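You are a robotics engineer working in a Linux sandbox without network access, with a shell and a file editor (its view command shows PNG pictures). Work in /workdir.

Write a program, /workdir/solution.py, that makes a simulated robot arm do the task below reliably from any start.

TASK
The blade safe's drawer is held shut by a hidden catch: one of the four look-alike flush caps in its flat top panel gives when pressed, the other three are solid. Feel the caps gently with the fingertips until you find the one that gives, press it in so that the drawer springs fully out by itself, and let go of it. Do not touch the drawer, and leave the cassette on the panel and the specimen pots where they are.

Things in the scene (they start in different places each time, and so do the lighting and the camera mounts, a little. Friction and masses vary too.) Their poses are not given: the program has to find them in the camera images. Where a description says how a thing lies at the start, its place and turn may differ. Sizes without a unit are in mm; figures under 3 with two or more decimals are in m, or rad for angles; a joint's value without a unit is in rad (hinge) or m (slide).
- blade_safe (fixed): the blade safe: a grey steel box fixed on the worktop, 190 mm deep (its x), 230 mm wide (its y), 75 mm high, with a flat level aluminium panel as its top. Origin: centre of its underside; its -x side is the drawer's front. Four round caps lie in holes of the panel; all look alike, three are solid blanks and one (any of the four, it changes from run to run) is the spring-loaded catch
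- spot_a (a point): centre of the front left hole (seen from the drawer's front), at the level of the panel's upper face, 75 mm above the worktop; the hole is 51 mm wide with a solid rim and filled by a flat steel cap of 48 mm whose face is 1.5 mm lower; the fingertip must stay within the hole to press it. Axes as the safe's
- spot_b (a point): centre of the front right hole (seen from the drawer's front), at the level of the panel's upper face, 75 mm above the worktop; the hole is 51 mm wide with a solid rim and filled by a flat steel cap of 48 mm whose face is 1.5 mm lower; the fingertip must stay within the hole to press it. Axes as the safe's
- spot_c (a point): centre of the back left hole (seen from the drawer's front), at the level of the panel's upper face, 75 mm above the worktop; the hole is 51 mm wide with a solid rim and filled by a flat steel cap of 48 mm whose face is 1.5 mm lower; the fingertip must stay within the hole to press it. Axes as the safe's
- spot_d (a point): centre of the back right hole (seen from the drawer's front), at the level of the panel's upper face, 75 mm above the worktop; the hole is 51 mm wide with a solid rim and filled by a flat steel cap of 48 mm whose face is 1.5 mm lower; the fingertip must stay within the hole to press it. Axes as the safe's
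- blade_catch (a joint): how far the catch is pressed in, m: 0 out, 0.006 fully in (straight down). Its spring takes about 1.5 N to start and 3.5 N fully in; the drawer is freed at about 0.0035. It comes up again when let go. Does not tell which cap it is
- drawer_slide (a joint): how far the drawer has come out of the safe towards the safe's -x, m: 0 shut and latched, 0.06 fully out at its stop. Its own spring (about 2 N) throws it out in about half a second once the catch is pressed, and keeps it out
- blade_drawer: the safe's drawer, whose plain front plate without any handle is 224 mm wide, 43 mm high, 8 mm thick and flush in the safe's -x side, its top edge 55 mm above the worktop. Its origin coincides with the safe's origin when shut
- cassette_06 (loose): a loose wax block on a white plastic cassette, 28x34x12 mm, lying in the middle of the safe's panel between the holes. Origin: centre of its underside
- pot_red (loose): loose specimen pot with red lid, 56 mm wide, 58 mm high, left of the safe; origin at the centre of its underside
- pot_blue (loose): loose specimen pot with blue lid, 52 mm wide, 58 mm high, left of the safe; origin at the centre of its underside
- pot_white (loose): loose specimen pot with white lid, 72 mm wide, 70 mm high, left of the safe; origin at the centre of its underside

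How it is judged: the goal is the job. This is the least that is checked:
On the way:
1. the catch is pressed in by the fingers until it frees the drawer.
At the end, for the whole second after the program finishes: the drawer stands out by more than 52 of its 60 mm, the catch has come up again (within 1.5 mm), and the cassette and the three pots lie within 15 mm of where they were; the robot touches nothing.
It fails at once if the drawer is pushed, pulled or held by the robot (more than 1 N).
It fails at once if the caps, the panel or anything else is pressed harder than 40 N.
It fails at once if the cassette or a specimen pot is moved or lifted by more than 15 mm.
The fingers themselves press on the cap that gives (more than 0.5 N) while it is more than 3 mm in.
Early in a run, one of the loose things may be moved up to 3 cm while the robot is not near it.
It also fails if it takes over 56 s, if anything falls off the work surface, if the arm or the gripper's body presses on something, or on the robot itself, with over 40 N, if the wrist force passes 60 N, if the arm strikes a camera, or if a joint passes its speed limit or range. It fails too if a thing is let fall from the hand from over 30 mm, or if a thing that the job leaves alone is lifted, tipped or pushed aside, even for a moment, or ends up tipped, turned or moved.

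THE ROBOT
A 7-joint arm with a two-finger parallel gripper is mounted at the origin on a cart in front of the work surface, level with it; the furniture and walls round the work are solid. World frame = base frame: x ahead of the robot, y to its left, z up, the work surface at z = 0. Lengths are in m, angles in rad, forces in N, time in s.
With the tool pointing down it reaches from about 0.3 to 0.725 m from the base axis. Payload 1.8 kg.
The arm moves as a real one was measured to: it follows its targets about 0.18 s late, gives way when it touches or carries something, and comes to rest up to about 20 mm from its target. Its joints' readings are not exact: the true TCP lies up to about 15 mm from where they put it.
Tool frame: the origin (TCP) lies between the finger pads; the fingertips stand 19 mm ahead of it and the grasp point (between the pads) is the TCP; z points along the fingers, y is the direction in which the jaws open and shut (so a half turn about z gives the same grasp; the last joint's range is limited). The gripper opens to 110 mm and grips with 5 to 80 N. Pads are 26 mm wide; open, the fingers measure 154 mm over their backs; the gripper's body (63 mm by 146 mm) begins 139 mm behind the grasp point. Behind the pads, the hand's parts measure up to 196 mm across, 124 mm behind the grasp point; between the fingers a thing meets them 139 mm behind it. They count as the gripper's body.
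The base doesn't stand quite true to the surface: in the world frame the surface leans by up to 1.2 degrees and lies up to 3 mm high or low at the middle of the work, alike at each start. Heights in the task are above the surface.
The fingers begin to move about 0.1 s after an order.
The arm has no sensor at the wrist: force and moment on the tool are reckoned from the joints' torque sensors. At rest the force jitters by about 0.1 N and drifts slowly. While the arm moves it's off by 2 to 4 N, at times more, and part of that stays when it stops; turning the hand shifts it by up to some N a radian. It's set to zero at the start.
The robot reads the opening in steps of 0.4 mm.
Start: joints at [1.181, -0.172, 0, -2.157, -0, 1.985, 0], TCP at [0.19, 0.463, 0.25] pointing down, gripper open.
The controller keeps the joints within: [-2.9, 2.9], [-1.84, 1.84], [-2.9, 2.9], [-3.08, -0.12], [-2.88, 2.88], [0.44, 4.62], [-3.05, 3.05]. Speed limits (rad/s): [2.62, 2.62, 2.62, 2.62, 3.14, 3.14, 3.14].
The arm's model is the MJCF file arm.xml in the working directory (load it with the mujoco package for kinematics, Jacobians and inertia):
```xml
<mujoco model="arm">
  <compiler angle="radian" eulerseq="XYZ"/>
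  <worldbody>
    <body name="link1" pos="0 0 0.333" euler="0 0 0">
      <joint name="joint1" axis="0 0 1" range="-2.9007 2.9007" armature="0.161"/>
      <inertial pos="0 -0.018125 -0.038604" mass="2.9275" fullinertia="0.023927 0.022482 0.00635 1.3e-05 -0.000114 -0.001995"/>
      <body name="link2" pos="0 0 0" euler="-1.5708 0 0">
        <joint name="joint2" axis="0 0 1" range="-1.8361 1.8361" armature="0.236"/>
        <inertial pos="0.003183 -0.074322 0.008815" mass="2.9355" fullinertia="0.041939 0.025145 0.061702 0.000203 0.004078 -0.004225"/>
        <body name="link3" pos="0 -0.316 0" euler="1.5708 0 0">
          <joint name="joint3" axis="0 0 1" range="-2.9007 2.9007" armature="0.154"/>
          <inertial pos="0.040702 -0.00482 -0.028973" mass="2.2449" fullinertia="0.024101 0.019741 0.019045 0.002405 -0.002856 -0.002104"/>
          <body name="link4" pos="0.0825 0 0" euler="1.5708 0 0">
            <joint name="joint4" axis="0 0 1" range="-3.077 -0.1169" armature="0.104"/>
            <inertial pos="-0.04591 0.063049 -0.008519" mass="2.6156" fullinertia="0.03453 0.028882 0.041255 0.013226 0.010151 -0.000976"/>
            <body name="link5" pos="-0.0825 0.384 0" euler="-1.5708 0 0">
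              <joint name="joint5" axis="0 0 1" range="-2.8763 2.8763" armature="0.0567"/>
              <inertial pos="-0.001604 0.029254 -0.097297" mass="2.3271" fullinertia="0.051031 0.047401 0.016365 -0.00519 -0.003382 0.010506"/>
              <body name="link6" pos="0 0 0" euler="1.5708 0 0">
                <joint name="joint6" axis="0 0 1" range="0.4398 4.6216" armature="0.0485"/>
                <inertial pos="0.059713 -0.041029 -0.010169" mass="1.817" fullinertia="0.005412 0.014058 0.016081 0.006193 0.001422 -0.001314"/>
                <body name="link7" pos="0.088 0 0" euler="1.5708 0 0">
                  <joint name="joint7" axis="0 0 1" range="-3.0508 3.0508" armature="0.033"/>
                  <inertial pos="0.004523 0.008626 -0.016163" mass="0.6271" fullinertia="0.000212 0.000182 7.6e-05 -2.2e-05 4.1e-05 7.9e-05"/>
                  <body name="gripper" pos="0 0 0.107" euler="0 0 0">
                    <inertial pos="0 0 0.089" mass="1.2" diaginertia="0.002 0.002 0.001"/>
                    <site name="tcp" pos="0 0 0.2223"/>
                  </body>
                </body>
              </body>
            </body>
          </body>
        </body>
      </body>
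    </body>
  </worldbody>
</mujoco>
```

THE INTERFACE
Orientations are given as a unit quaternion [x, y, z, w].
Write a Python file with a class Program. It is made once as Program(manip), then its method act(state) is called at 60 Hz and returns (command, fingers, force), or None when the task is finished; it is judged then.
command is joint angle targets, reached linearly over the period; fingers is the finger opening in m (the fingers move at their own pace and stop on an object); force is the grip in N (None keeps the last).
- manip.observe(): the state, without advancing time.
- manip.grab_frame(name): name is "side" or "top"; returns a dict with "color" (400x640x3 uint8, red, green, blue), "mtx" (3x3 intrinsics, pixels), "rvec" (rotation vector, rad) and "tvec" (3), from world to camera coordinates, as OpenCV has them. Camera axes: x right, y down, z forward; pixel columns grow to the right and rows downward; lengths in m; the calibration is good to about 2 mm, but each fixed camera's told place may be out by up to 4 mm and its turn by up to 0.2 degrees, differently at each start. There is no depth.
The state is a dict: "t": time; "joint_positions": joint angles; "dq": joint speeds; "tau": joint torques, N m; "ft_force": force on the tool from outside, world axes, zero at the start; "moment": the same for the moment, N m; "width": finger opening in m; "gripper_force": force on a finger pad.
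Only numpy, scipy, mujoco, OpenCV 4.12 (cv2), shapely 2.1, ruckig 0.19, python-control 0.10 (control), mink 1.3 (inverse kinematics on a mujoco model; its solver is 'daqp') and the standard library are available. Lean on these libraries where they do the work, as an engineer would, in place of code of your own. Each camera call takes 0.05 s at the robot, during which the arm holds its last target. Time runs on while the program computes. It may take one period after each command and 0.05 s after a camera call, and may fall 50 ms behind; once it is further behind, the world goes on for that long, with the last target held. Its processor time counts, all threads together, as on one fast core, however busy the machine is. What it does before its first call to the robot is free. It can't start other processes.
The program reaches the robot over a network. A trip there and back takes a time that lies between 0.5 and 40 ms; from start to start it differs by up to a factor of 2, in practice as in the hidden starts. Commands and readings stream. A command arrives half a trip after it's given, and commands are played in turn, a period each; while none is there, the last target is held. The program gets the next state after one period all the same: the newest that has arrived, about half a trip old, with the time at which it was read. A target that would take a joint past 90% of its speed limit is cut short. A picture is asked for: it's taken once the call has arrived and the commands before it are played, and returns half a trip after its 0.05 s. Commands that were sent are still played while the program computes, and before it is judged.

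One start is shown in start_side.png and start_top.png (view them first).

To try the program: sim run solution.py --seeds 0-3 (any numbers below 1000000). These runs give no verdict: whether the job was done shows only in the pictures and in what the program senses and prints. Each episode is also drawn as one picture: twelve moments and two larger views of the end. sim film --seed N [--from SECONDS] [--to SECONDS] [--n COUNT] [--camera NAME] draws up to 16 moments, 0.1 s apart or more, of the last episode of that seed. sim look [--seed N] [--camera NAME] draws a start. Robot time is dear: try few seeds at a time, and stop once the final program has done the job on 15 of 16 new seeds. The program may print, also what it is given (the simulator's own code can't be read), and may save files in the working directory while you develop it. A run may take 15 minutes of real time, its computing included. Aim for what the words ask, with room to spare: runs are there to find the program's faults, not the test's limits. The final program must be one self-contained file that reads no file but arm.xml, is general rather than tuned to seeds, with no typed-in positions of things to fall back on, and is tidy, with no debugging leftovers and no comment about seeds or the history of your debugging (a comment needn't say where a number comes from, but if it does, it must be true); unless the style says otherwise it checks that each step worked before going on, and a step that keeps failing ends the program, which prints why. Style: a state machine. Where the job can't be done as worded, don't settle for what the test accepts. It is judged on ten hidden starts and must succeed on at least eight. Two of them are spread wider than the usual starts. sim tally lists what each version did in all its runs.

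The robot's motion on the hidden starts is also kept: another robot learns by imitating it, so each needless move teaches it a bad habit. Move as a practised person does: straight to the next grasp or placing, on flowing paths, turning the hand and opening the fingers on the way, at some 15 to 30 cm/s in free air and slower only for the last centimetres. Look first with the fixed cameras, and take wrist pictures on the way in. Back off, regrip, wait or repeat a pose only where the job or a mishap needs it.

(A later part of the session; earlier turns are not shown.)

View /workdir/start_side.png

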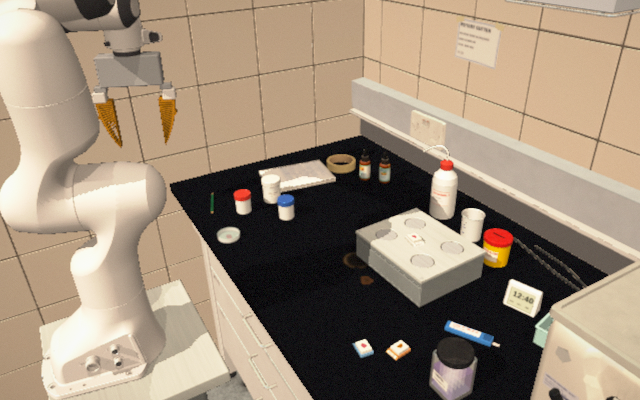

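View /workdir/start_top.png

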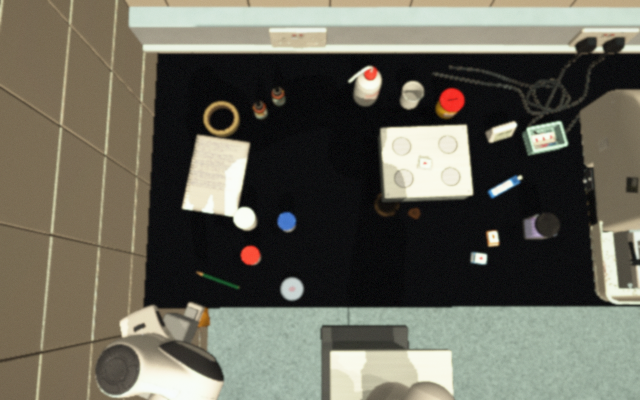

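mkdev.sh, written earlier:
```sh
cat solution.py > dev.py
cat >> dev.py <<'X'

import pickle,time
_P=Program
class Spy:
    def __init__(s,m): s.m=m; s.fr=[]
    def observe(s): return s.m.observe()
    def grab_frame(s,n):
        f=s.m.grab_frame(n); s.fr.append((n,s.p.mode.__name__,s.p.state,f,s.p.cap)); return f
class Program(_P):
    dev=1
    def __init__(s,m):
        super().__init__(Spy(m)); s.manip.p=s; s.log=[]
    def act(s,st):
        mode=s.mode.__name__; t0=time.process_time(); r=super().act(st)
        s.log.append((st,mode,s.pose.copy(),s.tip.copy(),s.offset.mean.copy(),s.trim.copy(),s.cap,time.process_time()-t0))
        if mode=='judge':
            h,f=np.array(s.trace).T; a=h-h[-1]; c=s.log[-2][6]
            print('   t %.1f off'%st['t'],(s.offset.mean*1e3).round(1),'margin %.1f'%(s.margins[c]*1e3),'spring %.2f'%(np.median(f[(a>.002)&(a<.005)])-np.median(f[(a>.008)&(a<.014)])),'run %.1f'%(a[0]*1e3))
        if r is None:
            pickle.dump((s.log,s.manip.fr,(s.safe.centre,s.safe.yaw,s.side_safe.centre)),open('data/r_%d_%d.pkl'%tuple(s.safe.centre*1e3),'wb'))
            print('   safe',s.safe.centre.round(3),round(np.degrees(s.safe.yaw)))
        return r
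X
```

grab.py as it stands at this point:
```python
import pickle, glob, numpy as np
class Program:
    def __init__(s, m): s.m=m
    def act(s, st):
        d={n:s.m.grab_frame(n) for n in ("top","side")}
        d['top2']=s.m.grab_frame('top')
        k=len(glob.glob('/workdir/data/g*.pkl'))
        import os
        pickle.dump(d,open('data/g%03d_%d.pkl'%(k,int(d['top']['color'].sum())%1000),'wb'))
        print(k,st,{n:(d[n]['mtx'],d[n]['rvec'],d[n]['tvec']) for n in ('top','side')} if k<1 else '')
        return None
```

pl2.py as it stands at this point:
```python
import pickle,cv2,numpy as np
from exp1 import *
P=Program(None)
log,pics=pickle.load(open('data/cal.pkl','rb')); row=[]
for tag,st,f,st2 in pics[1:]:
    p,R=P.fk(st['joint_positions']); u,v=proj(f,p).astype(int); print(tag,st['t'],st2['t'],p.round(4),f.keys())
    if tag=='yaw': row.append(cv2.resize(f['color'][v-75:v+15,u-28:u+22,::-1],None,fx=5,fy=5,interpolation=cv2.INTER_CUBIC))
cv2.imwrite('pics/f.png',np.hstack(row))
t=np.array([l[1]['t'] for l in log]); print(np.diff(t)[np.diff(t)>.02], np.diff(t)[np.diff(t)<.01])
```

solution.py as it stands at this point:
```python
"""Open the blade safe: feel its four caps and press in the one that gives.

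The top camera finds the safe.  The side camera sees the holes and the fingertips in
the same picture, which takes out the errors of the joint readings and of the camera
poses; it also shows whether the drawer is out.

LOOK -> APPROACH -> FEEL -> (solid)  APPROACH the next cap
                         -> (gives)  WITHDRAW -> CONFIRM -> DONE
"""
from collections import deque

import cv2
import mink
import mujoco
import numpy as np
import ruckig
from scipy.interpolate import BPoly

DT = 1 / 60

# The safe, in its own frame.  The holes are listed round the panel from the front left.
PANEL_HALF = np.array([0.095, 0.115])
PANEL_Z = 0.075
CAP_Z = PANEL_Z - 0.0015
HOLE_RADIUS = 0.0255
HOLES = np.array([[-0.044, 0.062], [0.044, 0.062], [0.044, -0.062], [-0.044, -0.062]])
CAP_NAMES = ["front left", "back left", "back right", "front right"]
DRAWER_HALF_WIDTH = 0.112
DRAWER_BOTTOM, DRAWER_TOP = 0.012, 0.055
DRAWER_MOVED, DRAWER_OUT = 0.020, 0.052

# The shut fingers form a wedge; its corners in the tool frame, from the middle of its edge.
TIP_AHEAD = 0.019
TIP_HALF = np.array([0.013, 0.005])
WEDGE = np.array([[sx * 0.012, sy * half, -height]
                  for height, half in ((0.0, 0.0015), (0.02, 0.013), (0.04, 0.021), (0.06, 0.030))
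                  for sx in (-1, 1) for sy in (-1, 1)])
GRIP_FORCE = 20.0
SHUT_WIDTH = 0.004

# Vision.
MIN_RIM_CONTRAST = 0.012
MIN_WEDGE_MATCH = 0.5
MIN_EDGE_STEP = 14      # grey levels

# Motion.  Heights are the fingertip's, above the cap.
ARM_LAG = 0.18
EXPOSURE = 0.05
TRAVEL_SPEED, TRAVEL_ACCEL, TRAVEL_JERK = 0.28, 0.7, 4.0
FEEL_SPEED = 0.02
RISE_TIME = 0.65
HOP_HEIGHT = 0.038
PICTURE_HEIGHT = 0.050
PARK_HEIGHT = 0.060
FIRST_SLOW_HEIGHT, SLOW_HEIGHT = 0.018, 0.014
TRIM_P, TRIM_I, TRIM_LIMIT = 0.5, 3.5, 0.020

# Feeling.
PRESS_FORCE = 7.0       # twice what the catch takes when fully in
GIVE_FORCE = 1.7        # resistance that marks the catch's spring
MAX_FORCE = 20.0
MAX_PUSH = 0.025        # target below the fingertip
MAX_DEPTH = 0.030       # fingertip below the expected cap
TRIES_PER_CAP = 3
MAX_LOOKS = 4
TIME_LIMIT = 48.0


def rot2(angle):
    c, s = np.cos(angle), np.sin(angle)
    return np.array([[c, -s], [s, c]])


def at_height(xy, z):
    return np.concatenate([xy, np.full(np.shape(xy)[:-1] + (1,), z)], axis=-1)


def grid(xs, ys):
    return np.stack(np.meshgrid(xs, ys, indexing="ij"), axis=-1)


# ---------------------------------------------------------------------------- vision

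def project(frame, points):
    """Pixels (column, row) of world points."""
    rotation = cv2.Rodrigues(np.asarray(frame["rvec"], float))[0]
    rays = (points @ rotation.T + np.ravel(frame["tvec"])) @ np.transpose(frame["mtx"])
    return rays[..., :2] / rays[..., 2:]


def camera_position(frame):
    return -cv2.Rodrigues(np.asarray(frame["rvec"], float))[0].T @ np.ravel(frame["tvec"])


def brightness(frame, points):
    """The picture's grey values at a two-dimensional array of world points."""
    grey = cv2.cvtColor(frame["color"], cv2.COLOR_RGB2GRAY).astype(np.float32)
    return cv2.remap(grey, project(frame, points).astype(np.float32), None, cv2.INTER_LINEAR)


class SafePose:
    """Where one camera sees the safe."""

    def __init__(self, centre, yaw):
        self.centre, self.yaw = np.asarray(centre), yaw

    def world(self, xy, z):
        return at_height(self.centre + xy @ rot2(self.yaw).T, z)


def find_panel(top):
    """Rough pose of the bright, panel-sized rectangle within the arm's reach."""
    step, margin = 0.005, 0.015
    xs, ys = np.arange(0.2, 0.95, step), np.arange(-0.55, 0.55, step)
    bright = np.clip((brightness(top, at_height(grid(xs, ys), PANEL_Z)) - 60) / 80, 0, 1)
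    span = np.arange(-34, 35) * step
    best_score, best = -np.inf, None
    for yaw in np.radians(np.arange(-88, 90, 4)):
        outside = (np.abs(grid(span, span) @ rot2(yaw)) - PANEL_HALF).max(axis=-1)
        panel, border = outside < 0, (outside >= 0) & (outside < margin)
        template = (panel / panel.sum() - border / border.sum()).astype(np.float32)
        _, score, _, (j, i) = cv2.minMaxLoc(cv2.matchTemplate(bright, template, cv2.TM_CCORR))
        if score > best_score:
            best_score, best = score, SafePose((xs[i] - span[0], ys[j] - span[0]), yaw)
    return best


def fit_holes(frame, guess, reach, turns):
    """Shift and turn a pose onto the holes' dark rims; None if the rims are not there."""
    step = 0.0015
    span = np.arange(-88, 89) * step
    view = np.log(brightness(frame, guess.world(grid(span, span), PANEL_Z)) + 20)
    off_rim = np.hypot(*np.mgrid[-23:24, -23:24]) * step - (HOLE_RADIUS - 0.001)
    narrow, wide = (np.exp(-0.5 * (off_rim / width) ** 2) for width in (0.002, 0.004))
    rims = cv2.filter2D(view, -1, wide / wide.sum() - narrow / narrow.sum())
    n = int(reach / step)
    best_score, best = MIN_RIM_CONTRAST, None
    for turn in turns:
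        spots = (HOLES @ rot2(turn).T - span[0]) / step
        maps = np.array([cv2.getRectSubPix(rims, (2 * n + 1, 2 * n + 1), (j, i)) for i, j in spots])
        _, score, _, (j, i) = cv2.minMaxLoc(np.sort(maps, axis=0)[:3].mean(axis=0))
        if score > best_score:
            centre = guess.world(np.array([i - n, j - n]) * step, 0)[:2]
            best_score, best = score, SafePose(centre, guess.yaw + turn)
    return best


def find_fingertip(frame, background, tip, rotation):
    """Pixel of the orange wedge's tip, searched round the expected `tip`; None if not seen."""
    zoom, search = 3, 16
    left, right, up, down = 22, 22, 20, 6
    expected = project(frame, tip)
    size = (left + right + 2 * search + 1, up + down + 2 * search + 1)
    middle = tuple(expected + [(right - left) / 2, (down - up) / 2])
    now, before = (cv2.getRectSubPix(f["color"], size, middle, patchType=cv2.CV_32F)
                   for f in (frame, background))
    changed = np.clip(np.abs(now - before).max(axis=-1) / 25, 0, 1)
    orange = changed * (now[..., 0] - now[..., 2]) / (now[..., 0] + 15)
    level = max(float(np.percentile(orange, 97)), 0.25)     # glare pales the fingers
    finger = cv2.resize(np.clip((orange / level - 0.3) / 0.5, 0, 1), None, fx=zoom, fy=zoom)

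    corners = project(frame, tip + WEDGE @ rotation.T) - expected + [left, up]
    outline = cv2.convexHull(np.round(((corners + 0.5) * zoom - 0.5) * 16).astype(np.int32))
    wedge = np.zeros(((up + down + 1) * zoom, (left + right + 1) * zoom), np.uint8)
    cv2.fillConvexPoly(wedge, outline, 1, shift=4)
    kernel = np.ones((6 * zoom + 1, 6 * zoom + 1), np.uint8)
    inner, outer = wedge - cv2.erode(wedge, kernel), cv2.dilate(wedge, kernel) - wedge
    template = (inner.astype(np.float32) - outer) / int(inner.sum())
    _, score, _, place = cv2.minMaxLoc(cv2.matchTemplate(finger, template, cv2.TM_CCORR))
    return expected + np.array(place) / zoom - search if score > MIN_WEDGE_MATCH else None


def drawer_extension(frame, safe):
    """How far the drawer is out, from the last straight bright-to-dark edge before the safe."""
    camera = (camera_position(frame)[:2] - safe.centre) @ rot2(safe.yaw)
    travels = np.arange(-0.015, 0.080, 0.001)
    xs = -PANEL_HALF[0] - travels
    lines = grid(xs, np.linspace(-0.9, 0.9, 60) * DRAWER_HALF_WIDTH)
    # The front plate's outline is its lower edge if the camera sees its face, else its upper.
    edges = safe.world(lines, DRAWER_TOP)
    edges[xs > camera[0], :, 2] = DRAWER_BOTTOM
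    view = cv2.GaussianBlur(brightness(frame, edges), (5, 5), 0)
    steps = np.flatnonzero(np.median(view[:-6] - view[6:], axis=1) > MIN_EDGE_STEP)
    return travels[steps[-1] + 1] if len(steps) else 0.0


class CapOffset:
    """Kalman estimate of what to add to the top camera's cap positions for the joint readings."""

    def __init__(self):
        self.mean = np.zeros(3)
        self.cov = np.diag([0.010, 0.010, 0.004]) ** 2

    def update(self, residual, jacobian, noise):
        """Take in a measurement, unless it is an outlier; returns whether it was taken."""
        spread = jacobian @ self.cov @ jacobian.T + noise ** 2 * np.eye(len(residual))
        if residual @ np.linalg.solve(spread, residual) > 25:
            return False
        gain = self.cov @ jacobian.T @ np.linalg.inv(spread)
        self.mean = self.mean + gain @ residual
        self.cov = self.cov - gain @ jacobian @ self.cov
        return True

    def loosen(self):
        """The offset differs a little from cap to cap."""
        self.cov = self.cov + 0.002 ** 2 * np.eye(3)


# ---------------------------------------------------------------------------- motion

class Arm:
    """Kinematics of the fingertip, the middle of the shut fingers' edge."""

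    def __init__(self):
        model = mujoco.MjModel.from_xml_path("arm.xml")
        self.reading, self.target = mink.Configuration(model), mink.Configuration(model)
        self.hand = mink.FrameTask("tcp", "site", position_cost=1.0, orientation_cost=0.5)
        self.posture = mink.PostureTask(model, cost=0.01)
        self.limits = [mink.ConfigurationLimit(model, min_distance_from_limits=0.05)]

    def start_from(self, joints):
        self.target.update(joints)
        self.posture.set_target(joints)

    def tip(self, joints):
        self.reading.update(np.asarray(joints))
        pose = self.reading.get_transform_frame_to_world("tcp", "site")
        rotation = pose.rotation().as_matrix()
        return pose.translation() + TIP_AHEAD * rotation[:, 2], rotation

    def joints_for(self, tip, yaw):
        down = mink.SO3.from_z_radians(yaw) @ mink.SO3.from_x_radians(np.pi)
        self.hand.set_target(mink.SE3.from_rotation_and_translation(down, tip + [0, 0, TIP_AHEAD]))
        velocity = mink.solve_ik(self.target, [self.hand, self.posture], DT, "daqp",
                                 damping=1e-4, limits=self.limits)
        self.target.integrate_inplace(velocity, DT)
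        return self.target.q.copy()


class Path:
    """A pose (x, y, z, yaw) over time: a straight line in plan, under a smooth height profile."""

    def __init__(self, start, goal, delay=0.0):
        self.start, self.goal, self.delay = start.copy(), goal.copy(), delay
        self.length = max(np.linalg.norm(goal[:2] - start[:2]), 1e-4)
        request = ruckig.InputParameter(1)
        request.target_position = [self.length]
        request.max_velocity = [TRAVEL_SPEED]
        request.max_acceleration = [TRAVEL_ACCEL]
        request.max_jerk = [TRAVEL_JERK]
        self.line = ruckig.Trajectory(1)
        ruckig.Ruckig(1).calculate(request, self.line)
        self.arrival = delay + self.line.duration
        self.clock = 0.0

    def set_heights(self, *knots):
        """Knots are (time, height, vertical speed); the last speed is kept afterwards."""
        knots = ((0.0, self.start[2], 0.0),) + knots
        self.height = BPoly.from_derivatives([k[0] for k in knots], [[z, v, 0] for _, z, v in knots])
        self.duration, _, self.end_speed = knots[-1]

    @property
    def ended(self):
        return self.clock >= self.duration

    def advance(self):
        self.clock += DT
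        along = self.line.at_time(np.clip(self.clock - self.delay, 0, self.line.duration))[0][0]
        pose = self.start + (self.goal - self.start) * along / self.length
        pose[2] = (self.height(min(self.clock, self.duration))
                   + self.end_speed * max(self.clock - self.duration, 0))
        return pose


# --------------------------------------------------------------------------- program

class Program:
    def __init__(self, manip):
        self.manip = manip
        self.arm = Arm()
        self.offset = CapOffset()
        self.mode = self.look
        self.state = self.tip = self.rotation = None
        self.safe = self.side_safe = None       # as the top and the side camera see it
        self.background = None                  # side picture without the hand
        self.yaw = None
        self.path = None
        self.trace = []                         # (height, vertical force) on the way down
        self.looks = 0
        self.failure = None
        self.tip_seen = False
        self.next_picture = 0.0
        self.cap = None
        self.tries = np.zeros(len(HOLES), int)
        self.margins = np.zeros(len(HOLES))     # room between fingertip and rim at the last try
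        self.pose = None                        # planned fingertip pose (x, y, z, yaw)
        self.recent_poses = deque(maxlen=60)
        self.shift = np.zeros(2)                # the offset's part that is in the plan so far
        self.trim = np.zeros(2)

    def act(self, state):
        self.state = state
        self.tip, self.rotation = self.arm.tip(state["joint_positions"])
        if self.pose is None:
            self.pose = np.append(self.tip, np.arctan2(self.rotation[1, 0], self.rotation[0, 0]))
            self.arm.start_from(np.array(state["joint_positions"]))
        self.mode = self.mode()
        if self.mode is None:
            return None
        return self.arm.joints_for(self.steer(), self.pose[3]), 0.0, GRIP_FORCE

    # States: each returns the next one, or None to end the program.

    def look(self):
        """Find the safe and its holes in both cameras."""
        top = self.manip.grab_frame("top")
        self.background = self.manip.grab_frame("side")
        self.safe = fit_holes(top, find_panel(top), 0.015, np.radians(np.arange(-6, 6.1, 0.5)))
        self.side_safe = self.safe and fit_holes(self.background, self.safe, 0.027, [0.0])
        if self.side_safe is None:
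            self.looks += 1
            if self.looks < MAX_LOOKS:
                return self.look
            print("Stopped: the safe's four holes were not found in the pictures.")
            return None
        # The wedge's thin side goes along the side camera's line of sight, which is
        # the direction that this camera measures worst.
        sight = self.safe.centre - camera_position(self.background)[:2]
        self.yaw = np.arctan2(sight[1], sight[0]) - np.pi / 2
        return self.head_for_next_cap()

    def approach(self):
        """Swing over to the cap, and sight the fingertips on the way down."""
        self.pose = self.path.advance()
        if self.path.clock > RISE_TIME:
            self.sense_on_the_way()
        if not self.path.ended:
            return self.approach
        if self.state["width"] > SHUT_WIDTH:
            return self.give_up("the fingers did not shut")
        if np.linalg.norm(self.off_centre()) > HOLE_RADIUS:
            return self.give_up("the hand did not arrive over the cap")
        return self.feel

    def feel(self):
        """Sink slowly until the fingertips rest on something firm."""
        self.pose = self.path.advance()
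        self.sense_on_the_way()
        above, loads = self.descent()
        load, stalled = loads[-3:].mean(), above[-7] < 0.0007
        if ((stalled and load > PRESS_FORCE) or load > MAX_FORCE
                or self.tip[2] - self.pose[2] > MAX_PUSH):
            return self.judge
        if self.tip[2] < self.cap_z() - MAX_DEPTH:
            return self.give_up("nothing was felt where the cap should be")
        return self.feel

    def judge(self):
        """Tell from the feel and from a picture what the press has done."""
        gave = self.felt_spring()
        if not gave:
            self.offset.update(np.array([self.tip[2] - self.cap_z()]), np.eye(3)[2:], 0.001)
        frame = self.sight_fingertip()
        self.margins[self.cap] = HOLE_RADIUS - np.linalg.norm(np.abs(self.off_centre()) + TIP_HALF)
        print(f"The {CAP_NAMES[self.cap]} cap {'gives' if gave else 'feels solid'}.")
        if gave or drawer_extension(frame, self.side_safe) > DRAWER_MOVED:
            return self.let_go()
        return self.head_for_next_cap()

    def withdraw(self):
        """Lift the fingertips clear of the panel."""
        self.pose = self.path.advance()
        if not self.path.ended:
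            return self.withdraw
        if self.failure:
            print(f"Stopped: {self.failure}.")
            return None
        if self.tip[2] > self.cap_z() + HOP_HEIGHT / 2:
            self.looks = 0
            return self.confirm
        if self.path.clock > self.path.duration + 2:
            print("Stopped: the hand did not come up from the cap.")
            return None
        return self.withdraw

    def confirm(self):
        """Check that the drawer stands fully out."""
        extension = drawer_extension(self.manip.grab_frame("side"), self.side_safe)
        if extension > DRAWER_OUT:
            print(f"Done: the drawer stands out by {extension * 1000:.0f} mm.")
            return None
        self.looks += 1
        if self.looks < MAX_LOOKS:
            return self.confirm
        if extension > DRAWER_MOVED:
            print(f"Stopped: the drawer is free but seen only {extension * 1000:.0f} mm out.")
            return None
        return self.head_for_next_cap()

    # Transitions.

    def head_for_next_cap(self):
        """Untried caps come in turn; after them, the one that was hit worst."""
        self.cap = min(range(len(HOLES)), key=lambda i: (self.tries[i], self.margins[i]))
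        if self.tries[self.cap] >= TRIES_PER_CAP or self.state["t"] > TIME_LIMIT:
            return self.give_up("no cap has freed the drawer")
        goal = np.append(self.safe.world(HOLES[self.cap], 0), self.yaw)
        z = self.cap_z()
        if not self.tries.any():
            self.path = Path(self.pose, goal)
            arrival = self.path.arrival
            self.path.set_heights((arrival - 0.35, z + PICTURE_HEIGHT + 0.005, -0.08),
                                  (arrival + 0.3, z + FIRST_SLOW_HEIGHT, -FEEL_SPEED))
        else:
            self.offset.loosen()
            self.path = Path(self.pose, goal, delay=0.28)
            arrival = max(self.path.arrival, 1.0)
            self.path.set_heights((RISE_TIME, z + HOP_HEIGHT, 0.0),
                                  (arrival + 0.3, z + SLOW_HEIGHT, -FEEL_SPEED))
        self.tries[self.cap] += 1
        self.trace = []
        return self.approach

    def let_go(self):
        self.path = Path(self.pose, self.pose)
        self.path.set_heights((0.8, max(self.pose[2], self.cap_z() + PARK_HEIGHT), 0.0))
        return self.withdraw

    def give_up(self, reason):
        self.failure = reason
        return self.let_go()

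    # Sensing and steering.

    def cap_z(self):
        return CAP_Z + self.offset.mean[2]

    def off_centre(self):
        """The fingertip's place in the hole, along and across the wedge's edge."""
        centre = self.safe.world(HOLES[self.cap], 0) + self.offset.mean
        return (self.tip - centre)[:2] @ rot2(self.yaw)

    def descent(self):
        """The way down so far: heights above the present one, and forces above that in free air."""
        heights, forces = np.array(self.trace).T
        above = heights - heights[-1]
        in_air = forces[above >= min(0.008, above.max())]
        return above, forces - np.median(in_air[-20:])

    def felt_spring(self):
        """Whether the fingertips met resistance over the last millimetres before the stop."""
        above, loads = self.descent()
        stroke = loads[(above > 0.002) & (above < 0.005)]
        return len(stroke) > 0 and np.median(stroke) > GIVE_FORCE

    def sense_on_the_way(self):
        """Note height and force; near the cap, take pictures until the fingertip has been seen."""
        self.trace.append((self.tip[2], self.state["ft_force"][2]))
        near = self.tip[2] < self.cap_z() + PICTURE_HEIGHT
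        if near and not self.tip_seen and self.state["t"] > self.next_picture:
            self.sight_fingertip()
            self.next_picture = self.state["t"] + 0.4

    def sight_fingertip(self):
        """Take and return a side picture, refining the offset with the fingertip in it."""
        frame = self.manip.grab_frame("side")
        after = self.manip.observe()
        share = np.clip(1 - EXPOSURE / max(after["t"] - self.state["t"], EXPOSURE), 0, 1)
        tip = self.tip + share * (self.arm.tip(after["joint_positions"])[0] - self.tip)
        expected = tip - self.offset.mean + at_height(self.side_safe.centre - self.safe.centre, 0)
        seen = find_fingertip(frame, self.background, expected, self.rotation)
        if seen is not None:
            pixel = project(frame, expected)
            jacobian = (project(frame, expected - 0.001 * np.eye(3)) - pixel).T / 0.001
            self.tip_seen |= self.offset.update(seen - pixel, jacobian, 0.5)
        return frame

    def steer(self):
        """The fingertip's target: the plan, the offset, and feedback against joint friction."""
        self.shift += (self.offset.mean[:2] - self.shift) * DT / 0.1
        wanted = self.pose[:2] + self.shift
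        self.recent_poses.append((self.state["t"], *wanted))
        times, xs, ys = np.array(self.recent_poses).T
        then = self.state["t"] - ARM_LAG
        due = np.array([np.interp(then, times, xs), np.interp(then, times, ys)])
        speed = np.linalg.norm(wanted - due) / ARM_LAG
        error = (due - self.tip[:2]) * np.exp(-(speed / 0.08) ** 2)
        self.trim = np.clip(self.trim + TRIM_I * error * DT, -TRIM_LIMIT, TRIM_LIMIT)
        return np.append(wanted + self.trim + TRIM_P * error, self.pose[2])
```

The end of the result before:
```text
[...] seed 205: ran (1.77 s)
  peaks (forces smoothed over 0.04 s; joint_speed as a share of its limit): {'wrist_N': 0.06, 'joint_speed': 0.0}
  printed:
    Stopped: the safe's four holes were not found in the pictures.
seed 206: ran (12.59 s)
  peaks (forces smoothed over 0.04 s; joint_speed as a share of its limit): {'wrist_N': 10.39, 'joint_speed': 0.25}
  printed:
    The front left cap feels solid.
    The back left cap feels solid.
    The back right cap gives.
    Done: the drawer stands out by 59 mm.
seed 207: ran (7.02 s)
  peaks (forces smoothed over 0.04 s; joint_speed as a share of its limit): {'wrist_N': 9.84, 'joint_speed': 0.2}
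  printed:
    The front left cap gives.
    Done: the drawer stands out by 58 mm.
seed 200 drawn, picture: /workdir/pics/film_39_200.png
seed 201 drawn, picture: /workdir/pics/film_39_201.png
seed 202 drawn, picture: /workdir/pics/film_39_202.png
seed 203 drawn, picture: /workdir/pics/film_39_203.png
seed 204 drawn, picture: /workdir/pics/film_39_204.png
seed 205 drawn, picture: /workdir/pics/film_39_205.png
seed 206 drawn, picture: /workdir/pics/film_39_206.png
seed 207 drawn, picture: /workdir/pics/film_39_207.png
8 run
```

```bash
cd /workdir; sim run grab.py --seeds 205 | head -2; cat > t5.py <<'E'
import pickle,glob
src=open('solution.py').read().replace("best_score, best = MIN_RIM_CONTRAST, None","best_score, best = -1, None").replace("guess.yaw + turn)\n    return best","guess.yaw + turn)\n    return best,best_score"); exec(src)
for fn in sorted(glob.glob('data/g*.pkl'))[-1:]:
    d=pickle.load(open(fn,'rb')); T=np.radians(np.arange(-6,6.1,.5))
    g=find_panel(d['top']); s,a=fit_holes(d['top'],g,.015,T); ss,b=fit_holes(d['side'],s,.027,[0.])
    print(g.centre,g.yaw,s.centre,ss.centre,a,b)
    cv2.imwrite('pics/f.png',cv2.resize(np.hstack([d['top']['color'],d['side']['color']])[...,::-1],None,fx=1.5,fy=1.5))
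E
python t5.py
```

View /workdir/pics/f.png

```text
seed 205: ran (1.46 s)
  peaks (forces smoothed over 0.04 s; joint_speed as a share of its limit): {'wrist_N': 0.04, 'joint_speed': 0.0}
[0.525 0.145] 0.06981317007977318 [0.52628708 0.14809733] [0.5247885 0.1480319] 0.025936461985111237 0.011670708656311035
```

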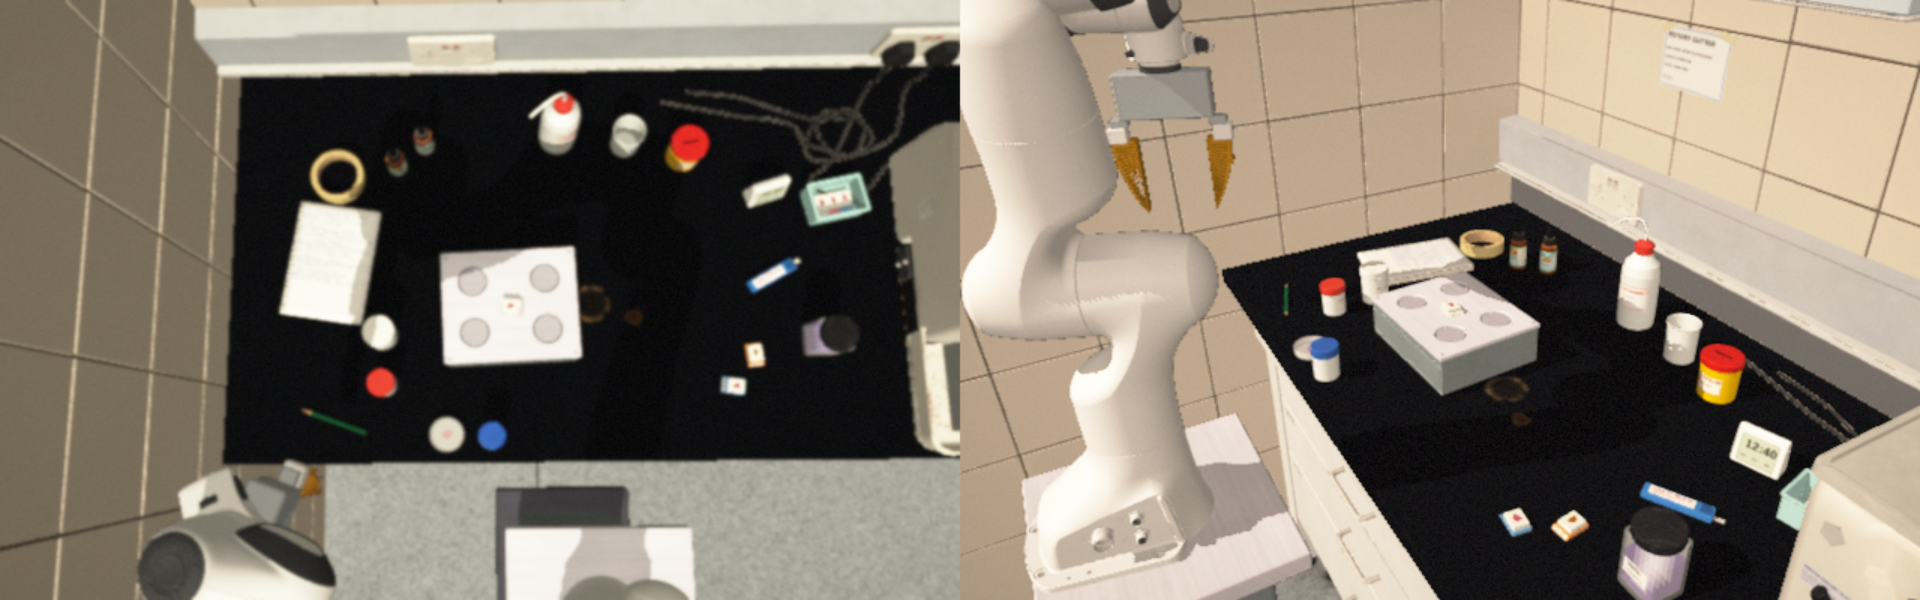

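```bash
cd /workdir; python - <<'E'
s=open('solution.py').read()
s=s.replace("MIN_RIM_CONTRAST = 0.012\n","TOP_RIM_CONTRAST = 0.012\nSIDE_RIM_CONTRAST = 0.005   # the rims are fainter at a slant\n")
s=s.replace("def fit_holes(frame, guess, reach, turns):","def fit_holes(frame, guess, reach, turns, min_contrast):").replace("= MIN_RIM_CONTRAST, None","= min_contrast, None")
s=s.replace('''        self.safe = fit_holes(top, find_panel(top), 0.015, np.radians(np.arange(-6, 6.1, 0.5)))
        self.side_safe = self.safe and fit_holes(self.background, self.safe, 0.027, [0.0])
''','''        turns = np.radians(np.arange(-6, 6.1, 0.5))
        self.safe = fit_holes(top, find_panel(top), 0.015, turns, TOP_RIM_CONTRAST)
        if self.safe is not None:
            self.side_safe = fit_holes(self.background, self.safe, 0.027, [0.0], SIDE_RIM_CONTRAST)
''')
s=s.replace('''LOOK -> APPROACH -> FEEL -> (solid)  APPROACH the next cap
                         -> (gives)  WITHDRAW -> CONFIRM -> DONE''','''look -> approach -> feel -> judge -> (solid) approach the next cap
                                  -> (gives) withdraw -> confirm -> end''')
open('solution.py','w').write(s)
E
cat > t5.py <<'E'
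import pickle,glob
src=open('solution.py').read().replace("guess.yaw + turn)\n    return best","guess.yaw + turn); M=np.sort(maps, axis=0)[:3].mean(axis=0); cv2.circle(M,(j,i),5,-1,-1)\n    return best,best_score,M.max()")
src=src.replace("        if score > best_score:\n            best_score, best = score, SafePose((xs","        if score > best_score:\n            global PS; PS=score\n            best_score, best = score, SafePose((xs"); exec(src)
D=[pickle.load(open(f,'rb')) for f in sorted(glob.glob('data/g*.pkl'))]
for f in glob.glob('data/r_*'):
    fr=pickle.load(open(f,'rb'))[1]; D.append(dict(top=fr[0][3],side=fr[1][3]))
seen=set()
for d in D:
    T=np.radians(np.arange(-6,6.1,.5))
    g=find_panel(d['top']); s,a,a2=fit_holes(d['top'],g,.015,T,-1); ss,b,b2=fit_holes(d['side'],s,.027,[0.],-1)
    k=tuple(g.centre.round(2))
    if k in seen: continue
    seen.add(k); ps=PS
    # runner-up: paint the safe out
    t=dict(d['top']); t['color']=t['color'].copy(); cv2.fillConvexPoly(t['color'],project(t,s.world(np.array([[1,1],[1,-1],[-1,-1],[-1,1]])*(PANEL_HALF+.01),.075)).astype('i4'),(20,20,20)); o=find_panel(t)
    print(g.centre.round(2),'panel %.2f other %.2f'%(ps,PS),o.centre.round(2),'top %.3f side %.3f second %.3f'%(a,b,b2),((ss.centre-s.centre)*1e3).round())
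E
python t5.py
```

```text
[0.64 0.1 ] panel 0.84 other 0.25 [ 0.66 -0.36] top 0.031 side 0.020 second 0.006 [  1. -15.]
[0.59 0.03] panel 0.82 other 0.25 [ 0.66 -0.37] top 0.029 side 0.028 second 0.005 [-4. -6.]
[0.54 0.05] panel 0.83 other 0.26 [ 0.66 -0.36] top 0.030 side 0.027 second 0.006 [-1.  3.]
[ 0.61 -0.05] panel 0.82 other 0.26 [ 0.66 -0.36] top 0.024 side 0.019 second 0.005 [-10.  -9.]
[0.6 0. ] panel 0.87 other 0.24 [ 0.65 -0.36] top 0.026 side 0.026 second 0.009 [ -2. -10.]
[ 0.54 -0.03] panel 0.79 other 0.23 [ 0.66 -0.36] top 0.025 side 0.034 second 0.007 [-0. -3.]
[0.55 0.01] panel 0.83 other 0.22 [ 0.66 -0.36] top 0.033 side 0.030 second 0.007 [-7. -4.]
[ 0.64 -0.01] panel 0.76 other 0.24 [ 0.66 -0.36] top 0.023 side 0.027 second 0.006 [0. 0.]
[0.48 0.09] panel 0.83 other 0.24 [ 0.66 -0.36] top 0.022 side 0.018 second 0.003 [ 0. -9.]
[ 0.53 -0.03] panel 0.82 other 0.25 [ 0.66 -0.36] top 0.026 side 0.022 second 0.007 [-2. -2.]
[0.65 0.06] panel 0.83 other 0.22 [ 0.66 -0.36] top 0.026 side 0.028 second 0.007 [-12.  -4.]
[0.54 0.13] panel 0.78 other 0.26 [ 0.65 -0.36] top 0.029 side 0.020 second 0.006 [9. 5.]
[0.53 0.15] panel 0.80 other 0.28 [ 0.66 -0.36] top 0.026 side 0.012 second 0.009 [-1. -0.]
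[ 0.61 -0.03] panel 0.81 other 0.24 [ 0.67 -0.36] top 0.031 side 0.028 second 0.005 [-12. -19.]
[ 0.61 -0.09] panel 0.82 other 0.23 [ 0.66 -0.36] top 0.025 side 0.038 second 0.005 [-4. -9.]
[0.57 0.11] panel 0.84 other 0.24 [ 0.66 -0.36] top 0.026 side 0.017 second 0.004 [-4. -2.]
[0.51 0.15] panel 0.78 other 0.21 [ 0.66 -0.37] top 0.031 side 0.022 second 0.005 [-6. -4.]
```

```bash
cd /workdir; python - <<'E'
s=open('solution.py').read()
s=s.replace('''    narrow, wide = (np.exp(-0.5 * (off_rim / width) ** 2) for width in (0.002, 0.004))
    rims = cv2.filter2D(view, -1, wide / wide.sum() - narrow / narrow.sum())
''','''
    def ring(offset, width):
        weights = np.exp(-0.5 * ((off_rim - offset) / width) ** 2)
        return weights / weights.sum()

    dark_gap = ring(0, 0.004) - ring(0, 0.002)
    darker_cap = ring(0.004, 0.002) - ring(-0.003, 0.002)
    rims = cv2.filter2D(view, -1, dark_gap + 0.2 * darker_cap)
''')
open('solution.py','w').write(s)
E
python t5.py | cut -d']' -f1,3-
```

```text
[0.64 0.1 ] top 0.050 side 0.034 second 0.015 [  1. -15.]
[0.59 0.03] top 0.044 side 0.047 second 0.012 [-2. -6.]
[0.54 0.05] top 0.049 side 0.044 second 0.012 [-1.  3.]
[ 0.61 -0.05] top 0.048 side 0.037 second 0.015 [-11.  -9.]
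[0.6 0. ] top 0.040 side 0.054 second 0.018 [  1. -10.]
[ 0.54 -0.03] top 0.033 side 0.059 second 0.015 [-0. -1.]
[0.55 0.01] top 0.055 side 0.055 second 0.017 [-7. -3.]
[ 0.64 -0.01] top 0.028 side 0.043 second 0.012 [0. 0.]
[0.48 0.09] top 0.027 side 0.032 second 0.010 [ 0. -9.]
[ 0.53 -0.03] top 0.050 side 0.046 second 0.018 [-2. -2.]
[0.65 0.06] top 0.034 side 0.047 second 0.014 [-12.  -4.]
[0.54 0.13] top 0.040 side 0.028 second 0.007 [7. 5.]
[0.53 0.15] top 0.051 side 0.033 second 0.017 [-3. -2.]
[ 0.61 -0.03] top 0.056 side 0.051 second 0.014 [-12. -17.]
[ 0.61 -0.09] top 0.036 side 0.058 second 0.014 [-4. -7.]
[0.57 0.11] top 0.036 side 0.029 second 0.008 [-3. -1.]
[0.51 0.15] top 0.044 side 0.038 second 0.012 [-5. -3.]
```

```bash
cd /workdir; python - <<'E'
s=open('solution.py').read()
s=s.replace("TOP_RIM_CONTRAST = 0.012\nSIDE_RIM_CONTRAST = 0.005   # the rims are fainter at a slant\n","MIN_RIM_CONTRAST = 0.012\n")
s=s.replace(", turns, min_contrast):",", turns):").replace("= min_contrast, None","= MIN_RIM_CONTRAST, None").replace(", TOP_RIM_CONTRAST)",")").replace(", SIDE_RIM_CONTRAST)",")")
open('solution.py','w').write(s)
E
sim run solution.py --seeds 205 | grep -v drawn; sim run solution.py --seeds 300-307 | grep -v drawn
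```

```text
seed 205: ran (12.01 s)
  peaks (forces smoothed over 0.04 s; joint_speed as a share of its limit): {'wrist_N': 10.18, 'joint_speed': 0.22}
  printed:
    The front left cap feels solid.
    The back left cap feels solid.
    The back right cap gives.
    Done: the drawer stands out by 61 mm.
1 run
seed 300: ran (13.21 s)
  peaks (forces smoothed over 0.04 s; joint_speed as a share of its limit): {'wrist_N': 10.65, 'joint_speed': 0.24}
  printed:
    The front left cap feels solid.
    The back left cap feels solid.
    The back right cap gives.
    Done: the drawer stands out by 63 mm.
seed 301: ran (7.41 s)
  peaks (forces smoothed over 0.04 s; joint_speed as a share of its limit): {'wrist_N': 8.87, 'joint_speed': 0.26}
  printed:
    The front left cap gives.
    Done: the drawer stands out by 59 mm.
seed 302: ran (6.98 s)
  peaks (forces smoothed over 0.04 s; joint_speed as a share of its limit): {'wrist_N': 8.79, 'joint_speed': 0.23}
  printed:
    The front left cap gives.
    Done: the drawer stands out by 61 mm.
seed 303: ran (12.49 s)
  peaks (forces smoothed over 0.04 s; joint_speed as a share of its limit): {'wrist_N': 10.17, 'joint_speed': 0.23}
  printed:
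    The front left cap feels solid.
    The back left cap feels solid.
    The back right cap gives.
    Done: the drawer stands out by 61 mm.
seed 304: ran (9.28 s)
  peaks (forces smoothed over 0.04 s; joint_speed as a share of its limit): {'wrist_N': 9.88, 'joint_speed': 0.2}
  printed:
    The front left cap feels solid.
    The back left cap gives.
    Done: the drawer stands out by 61 mm.
seed 305: ran (9.25 s)
  peaks (forces smoothed over 0.04 s; joint_speed as a share of its limit): {'wrist_N': 10.1, 'joint_speed': 0.27}
  printed:
    The front left cap feels solid.
    The back left cap gives.
    Done: the drawer stands out by 59 mm.
seed 306: ran (15.5 s)
  peaks (forces smoothed over 0.04 s; joint_speed as a share of its limit): {'wrist_N': 10.36, 'joint_speed': 0.27}
  printed:
    The front left cap feels solid.
    The back left cap feels solid.
    The back right cap feels solid.
    The front right cap gives.
    Done: the drawer stands out by 58 mm.
seed 307: ran (15.42 s)
  peaks (forces smoothed over 0.04 s; joint_speed as a share of its limit): {'wrist_N': 11.09, 'joint_speed': 0.3}
  printed:
    The front left cap feels solid.
    The back left cap feels solid.
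    The back right cap feels solid.
    The front right cap gives.
    Done: the drawer stands out by 59 mm.
8 run
```

```bash
cd /workdir; sim run solution.py --seeds 308-315 | grep -v -e drawn -e printed; python - <<'E'
import cv2,glob,numpy as np
T=[]
for s in range(300,316):
    im=cv2.imread(sorted(glob.glob('pics/film_*_%d.png'%s))[-1])
    a=cv2.resize(im[40:200,60:290],None,fx=1.0,fy=1.0); b=im[675+110:675+400,600+130:600+490]
    t=np.zeros((290,360+115,3),'u1'); t[:,115:]=b; t[:160,:115]=im[50:210,130:245]; cv2.putText(t,str(s),(10,250),0,1,(0,255,255),2); T.append(t)
cv2.imwrite('pics/f.png',np.vstack([np.hstack(T[i:i+4]) for i in range(0,16,4)]))
E
sim tally | tail -12; ls pics/*_307.png
```

View /workdir/pics/f.png

```text
seed 308: ran (6.25 s)
  peaks (forces smoothed over 0.04 s; joint_speed as a share of its limit): {'wrist_N': 9.38, 'joint_speed': 0.21}
    The front left cap gives.
    Done: the drawer stands out by 60 mm.
seed 309: ran (9.62 s)
  peaks (forces smoothed over 0.04 s; joint_speed as a share of its limit): {'wrist_N': 10.15, 'joint_speed': 0.21}
    The front left cap feels solid.
    The back left cap gives.
    Done: the drawer stands out by 60 mm.
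seed 310: ran (12.51 s)
  peaks (forces smoothed over 0.04 s; joint_speed as a share of its limit): {'wrist_N': 11.03, 'joint_speed': 0.22}
    The front left cap feels solid.
    The back left cap feels solid.
    The back right cap gives.
    Done: the drawer stands out by 59 mm.
seed 311: ran (6.73 s)
  peaks (forces smoothed over 0.04 s; joint_speed as a share of its limit): {'wrist_N': 9.13, 'joint_speed': 0.21}
    The front left cap gives.
    Done: the drawer stands out by 60 mm.
seed 312: ran (6.33 s)
  peaks (forces smoothed over 0.04 s; joint_speed as a share of its limit): {'wrist_N': 9.72, 'joint_speed': 0.19}
    The front left cap gives.
    Done: the drawer stands out by 59 mm.
seed 313: ran (12.33 s)
  peaks (forces smoothed over 0.04 s; joint_speed as a share of its limit): {'wrist_N': 10.16, 'joint_speed': 0.23}
    The front left cap feels solid.
    The back left cap feels solid.
    The back right cap gives.
    Done: the drawer stands out by 60 mm.
seed 314: ran (15.52 s)
  peaks (forces smoothed over 0.04 s; joint_speed as a share of its limit): {'wrist_N': 9.81, 'joint_speed': 0.31}
    The front left cap feels solid.
    The back left cap feels solid.
    The back right cap feels solid.
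    The front right cap gives.
    Done: the drawer stands out by 61 mm.
seed 315: ran (6.6 s)
  peaks (forces smoothed over 0.04 s; joint_speed as a share of its limit): {'wrist_N': 8.65, 'joint_speed': 0.21}
    The front left cap gives.
    Done: the drawer stands out by 59 mm.
8 run
version 1, grab.py: 13 runs, on seeds 0-11,205; peak wrist force 0 N, highest fall 0 mm, largest shift of a thing to be left alone 0 mm
version 2, exp1.py: 2 runs, on seeds 0-1; peak wrist force 13 N, highest fall 0 mm, largest shift of a thing to be left alone 0 mm
version 3, exp2.py: 1 runs, on seeds 2; peak wrist force 2 N, highest fall 0 mm, largest shift of a thing to be left alone 0 mm
version 4, dev.py: 4 runs, on seeds 0-3; peak wrist force 12 N, highest fall 0 mm, largest shift of a thing to be left alone 0 mm
version 5, dev.py: 8 runs, on seeds 4-11; peak wrist force 11 N, highest fall 0 mm, largest shift of a thing to be left alone 0 mm
version 6, dev.py: 4 runs, on seeds 100-103; peak wrist force 11 N, highest fall 0 mm, largest shift of a thing to be left alone 0 mm
version 7, solution.py: 8 runs, on seeds 200-207; peak wrist force 12 N, highest fall 0 mm, largest shift of a thing to be left alone 0 mm
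version 8, solution.py as it stands: 17 runs, on seeds 205,300-315; peak wrist force 11 N, highest fall 0 mm, largest shift of a thing to be left alone 0 mm
pics/film_49_307.png
```

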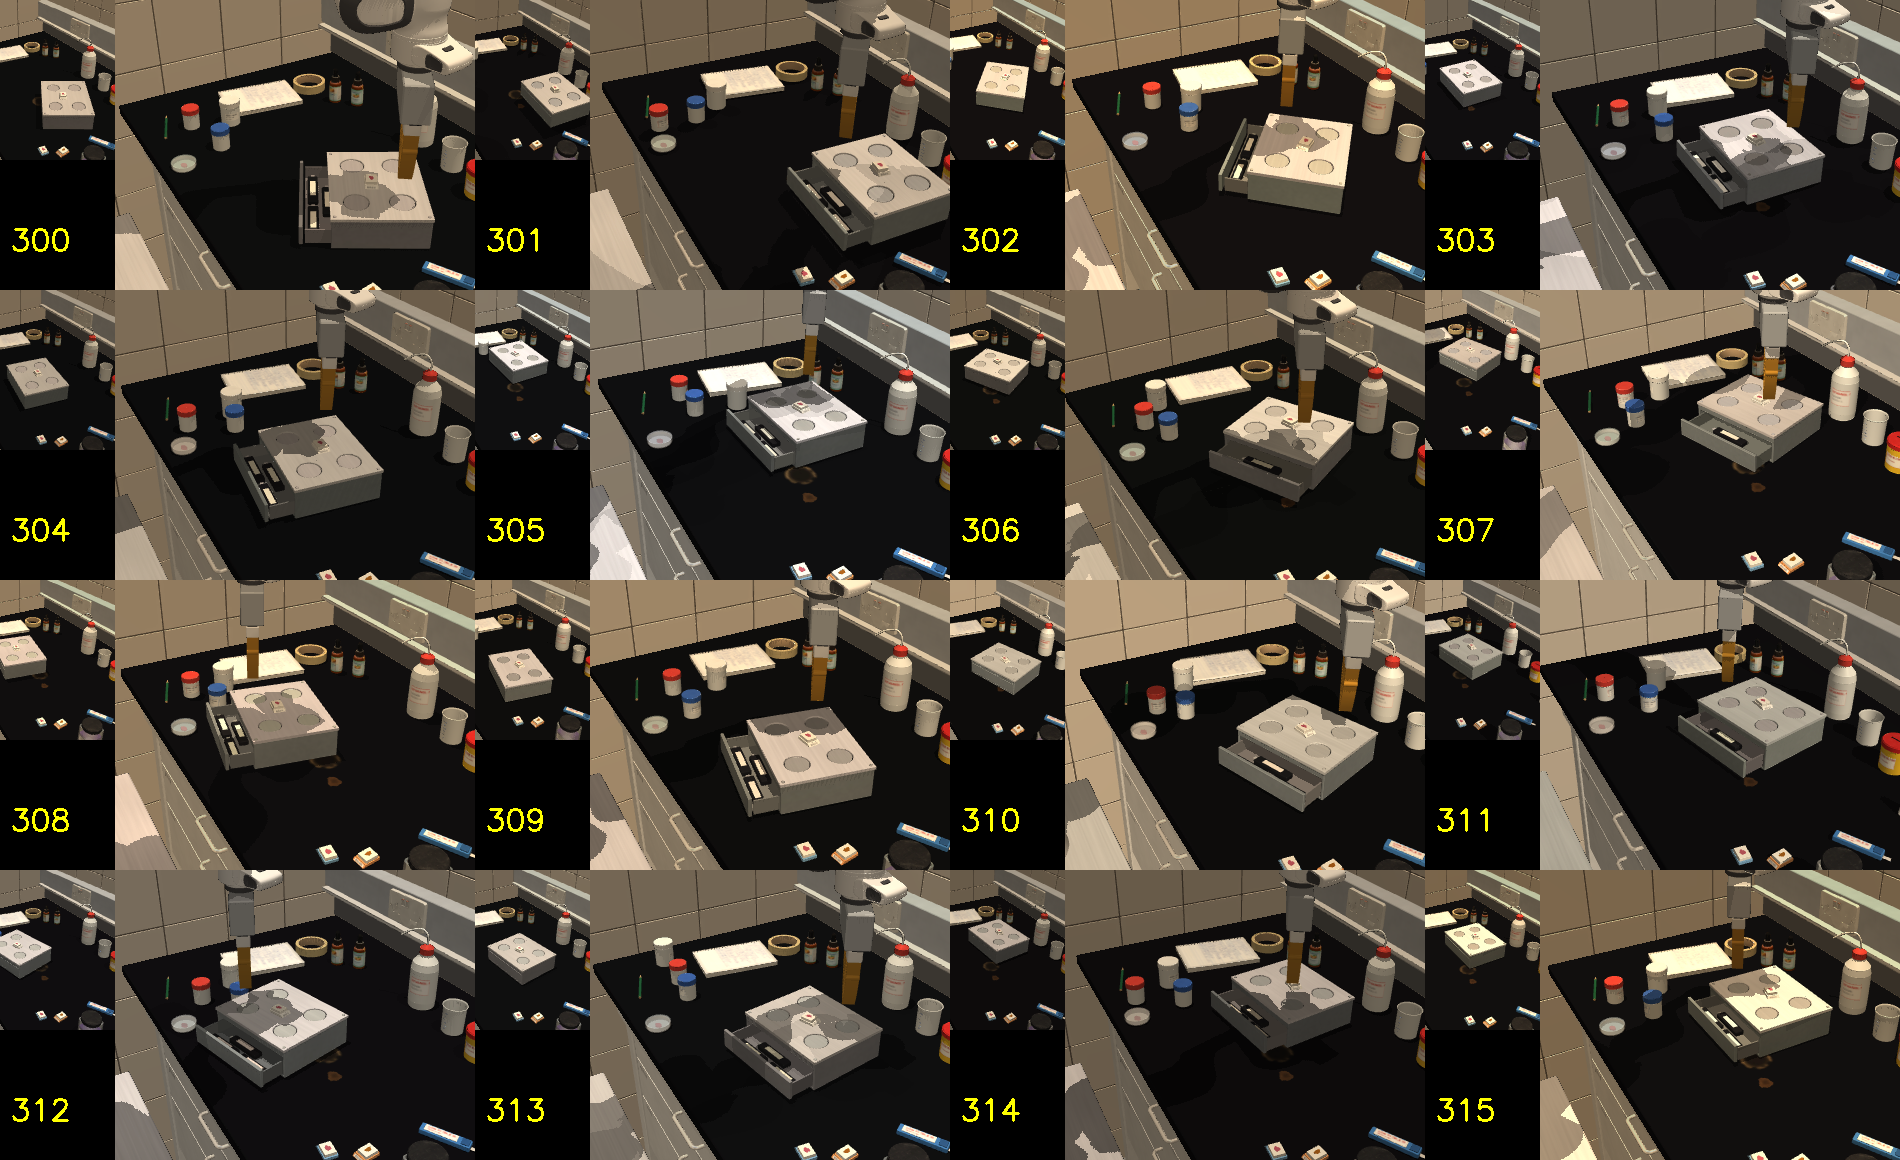

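```bash
cd /workdir; mkdir -p dev_files; mv data dev.py exp?.py fit.py grab.py mkdev.sh mont.py pl*.py t?.py v1.py dev_files/; rm -rf __pycache__; ls; python -B -c "import solution; solution.Program(None); print('ok')"
```

```text
arm.xml
dev_files
pics
solution.py
start_side.png
start_top.png
ok
```

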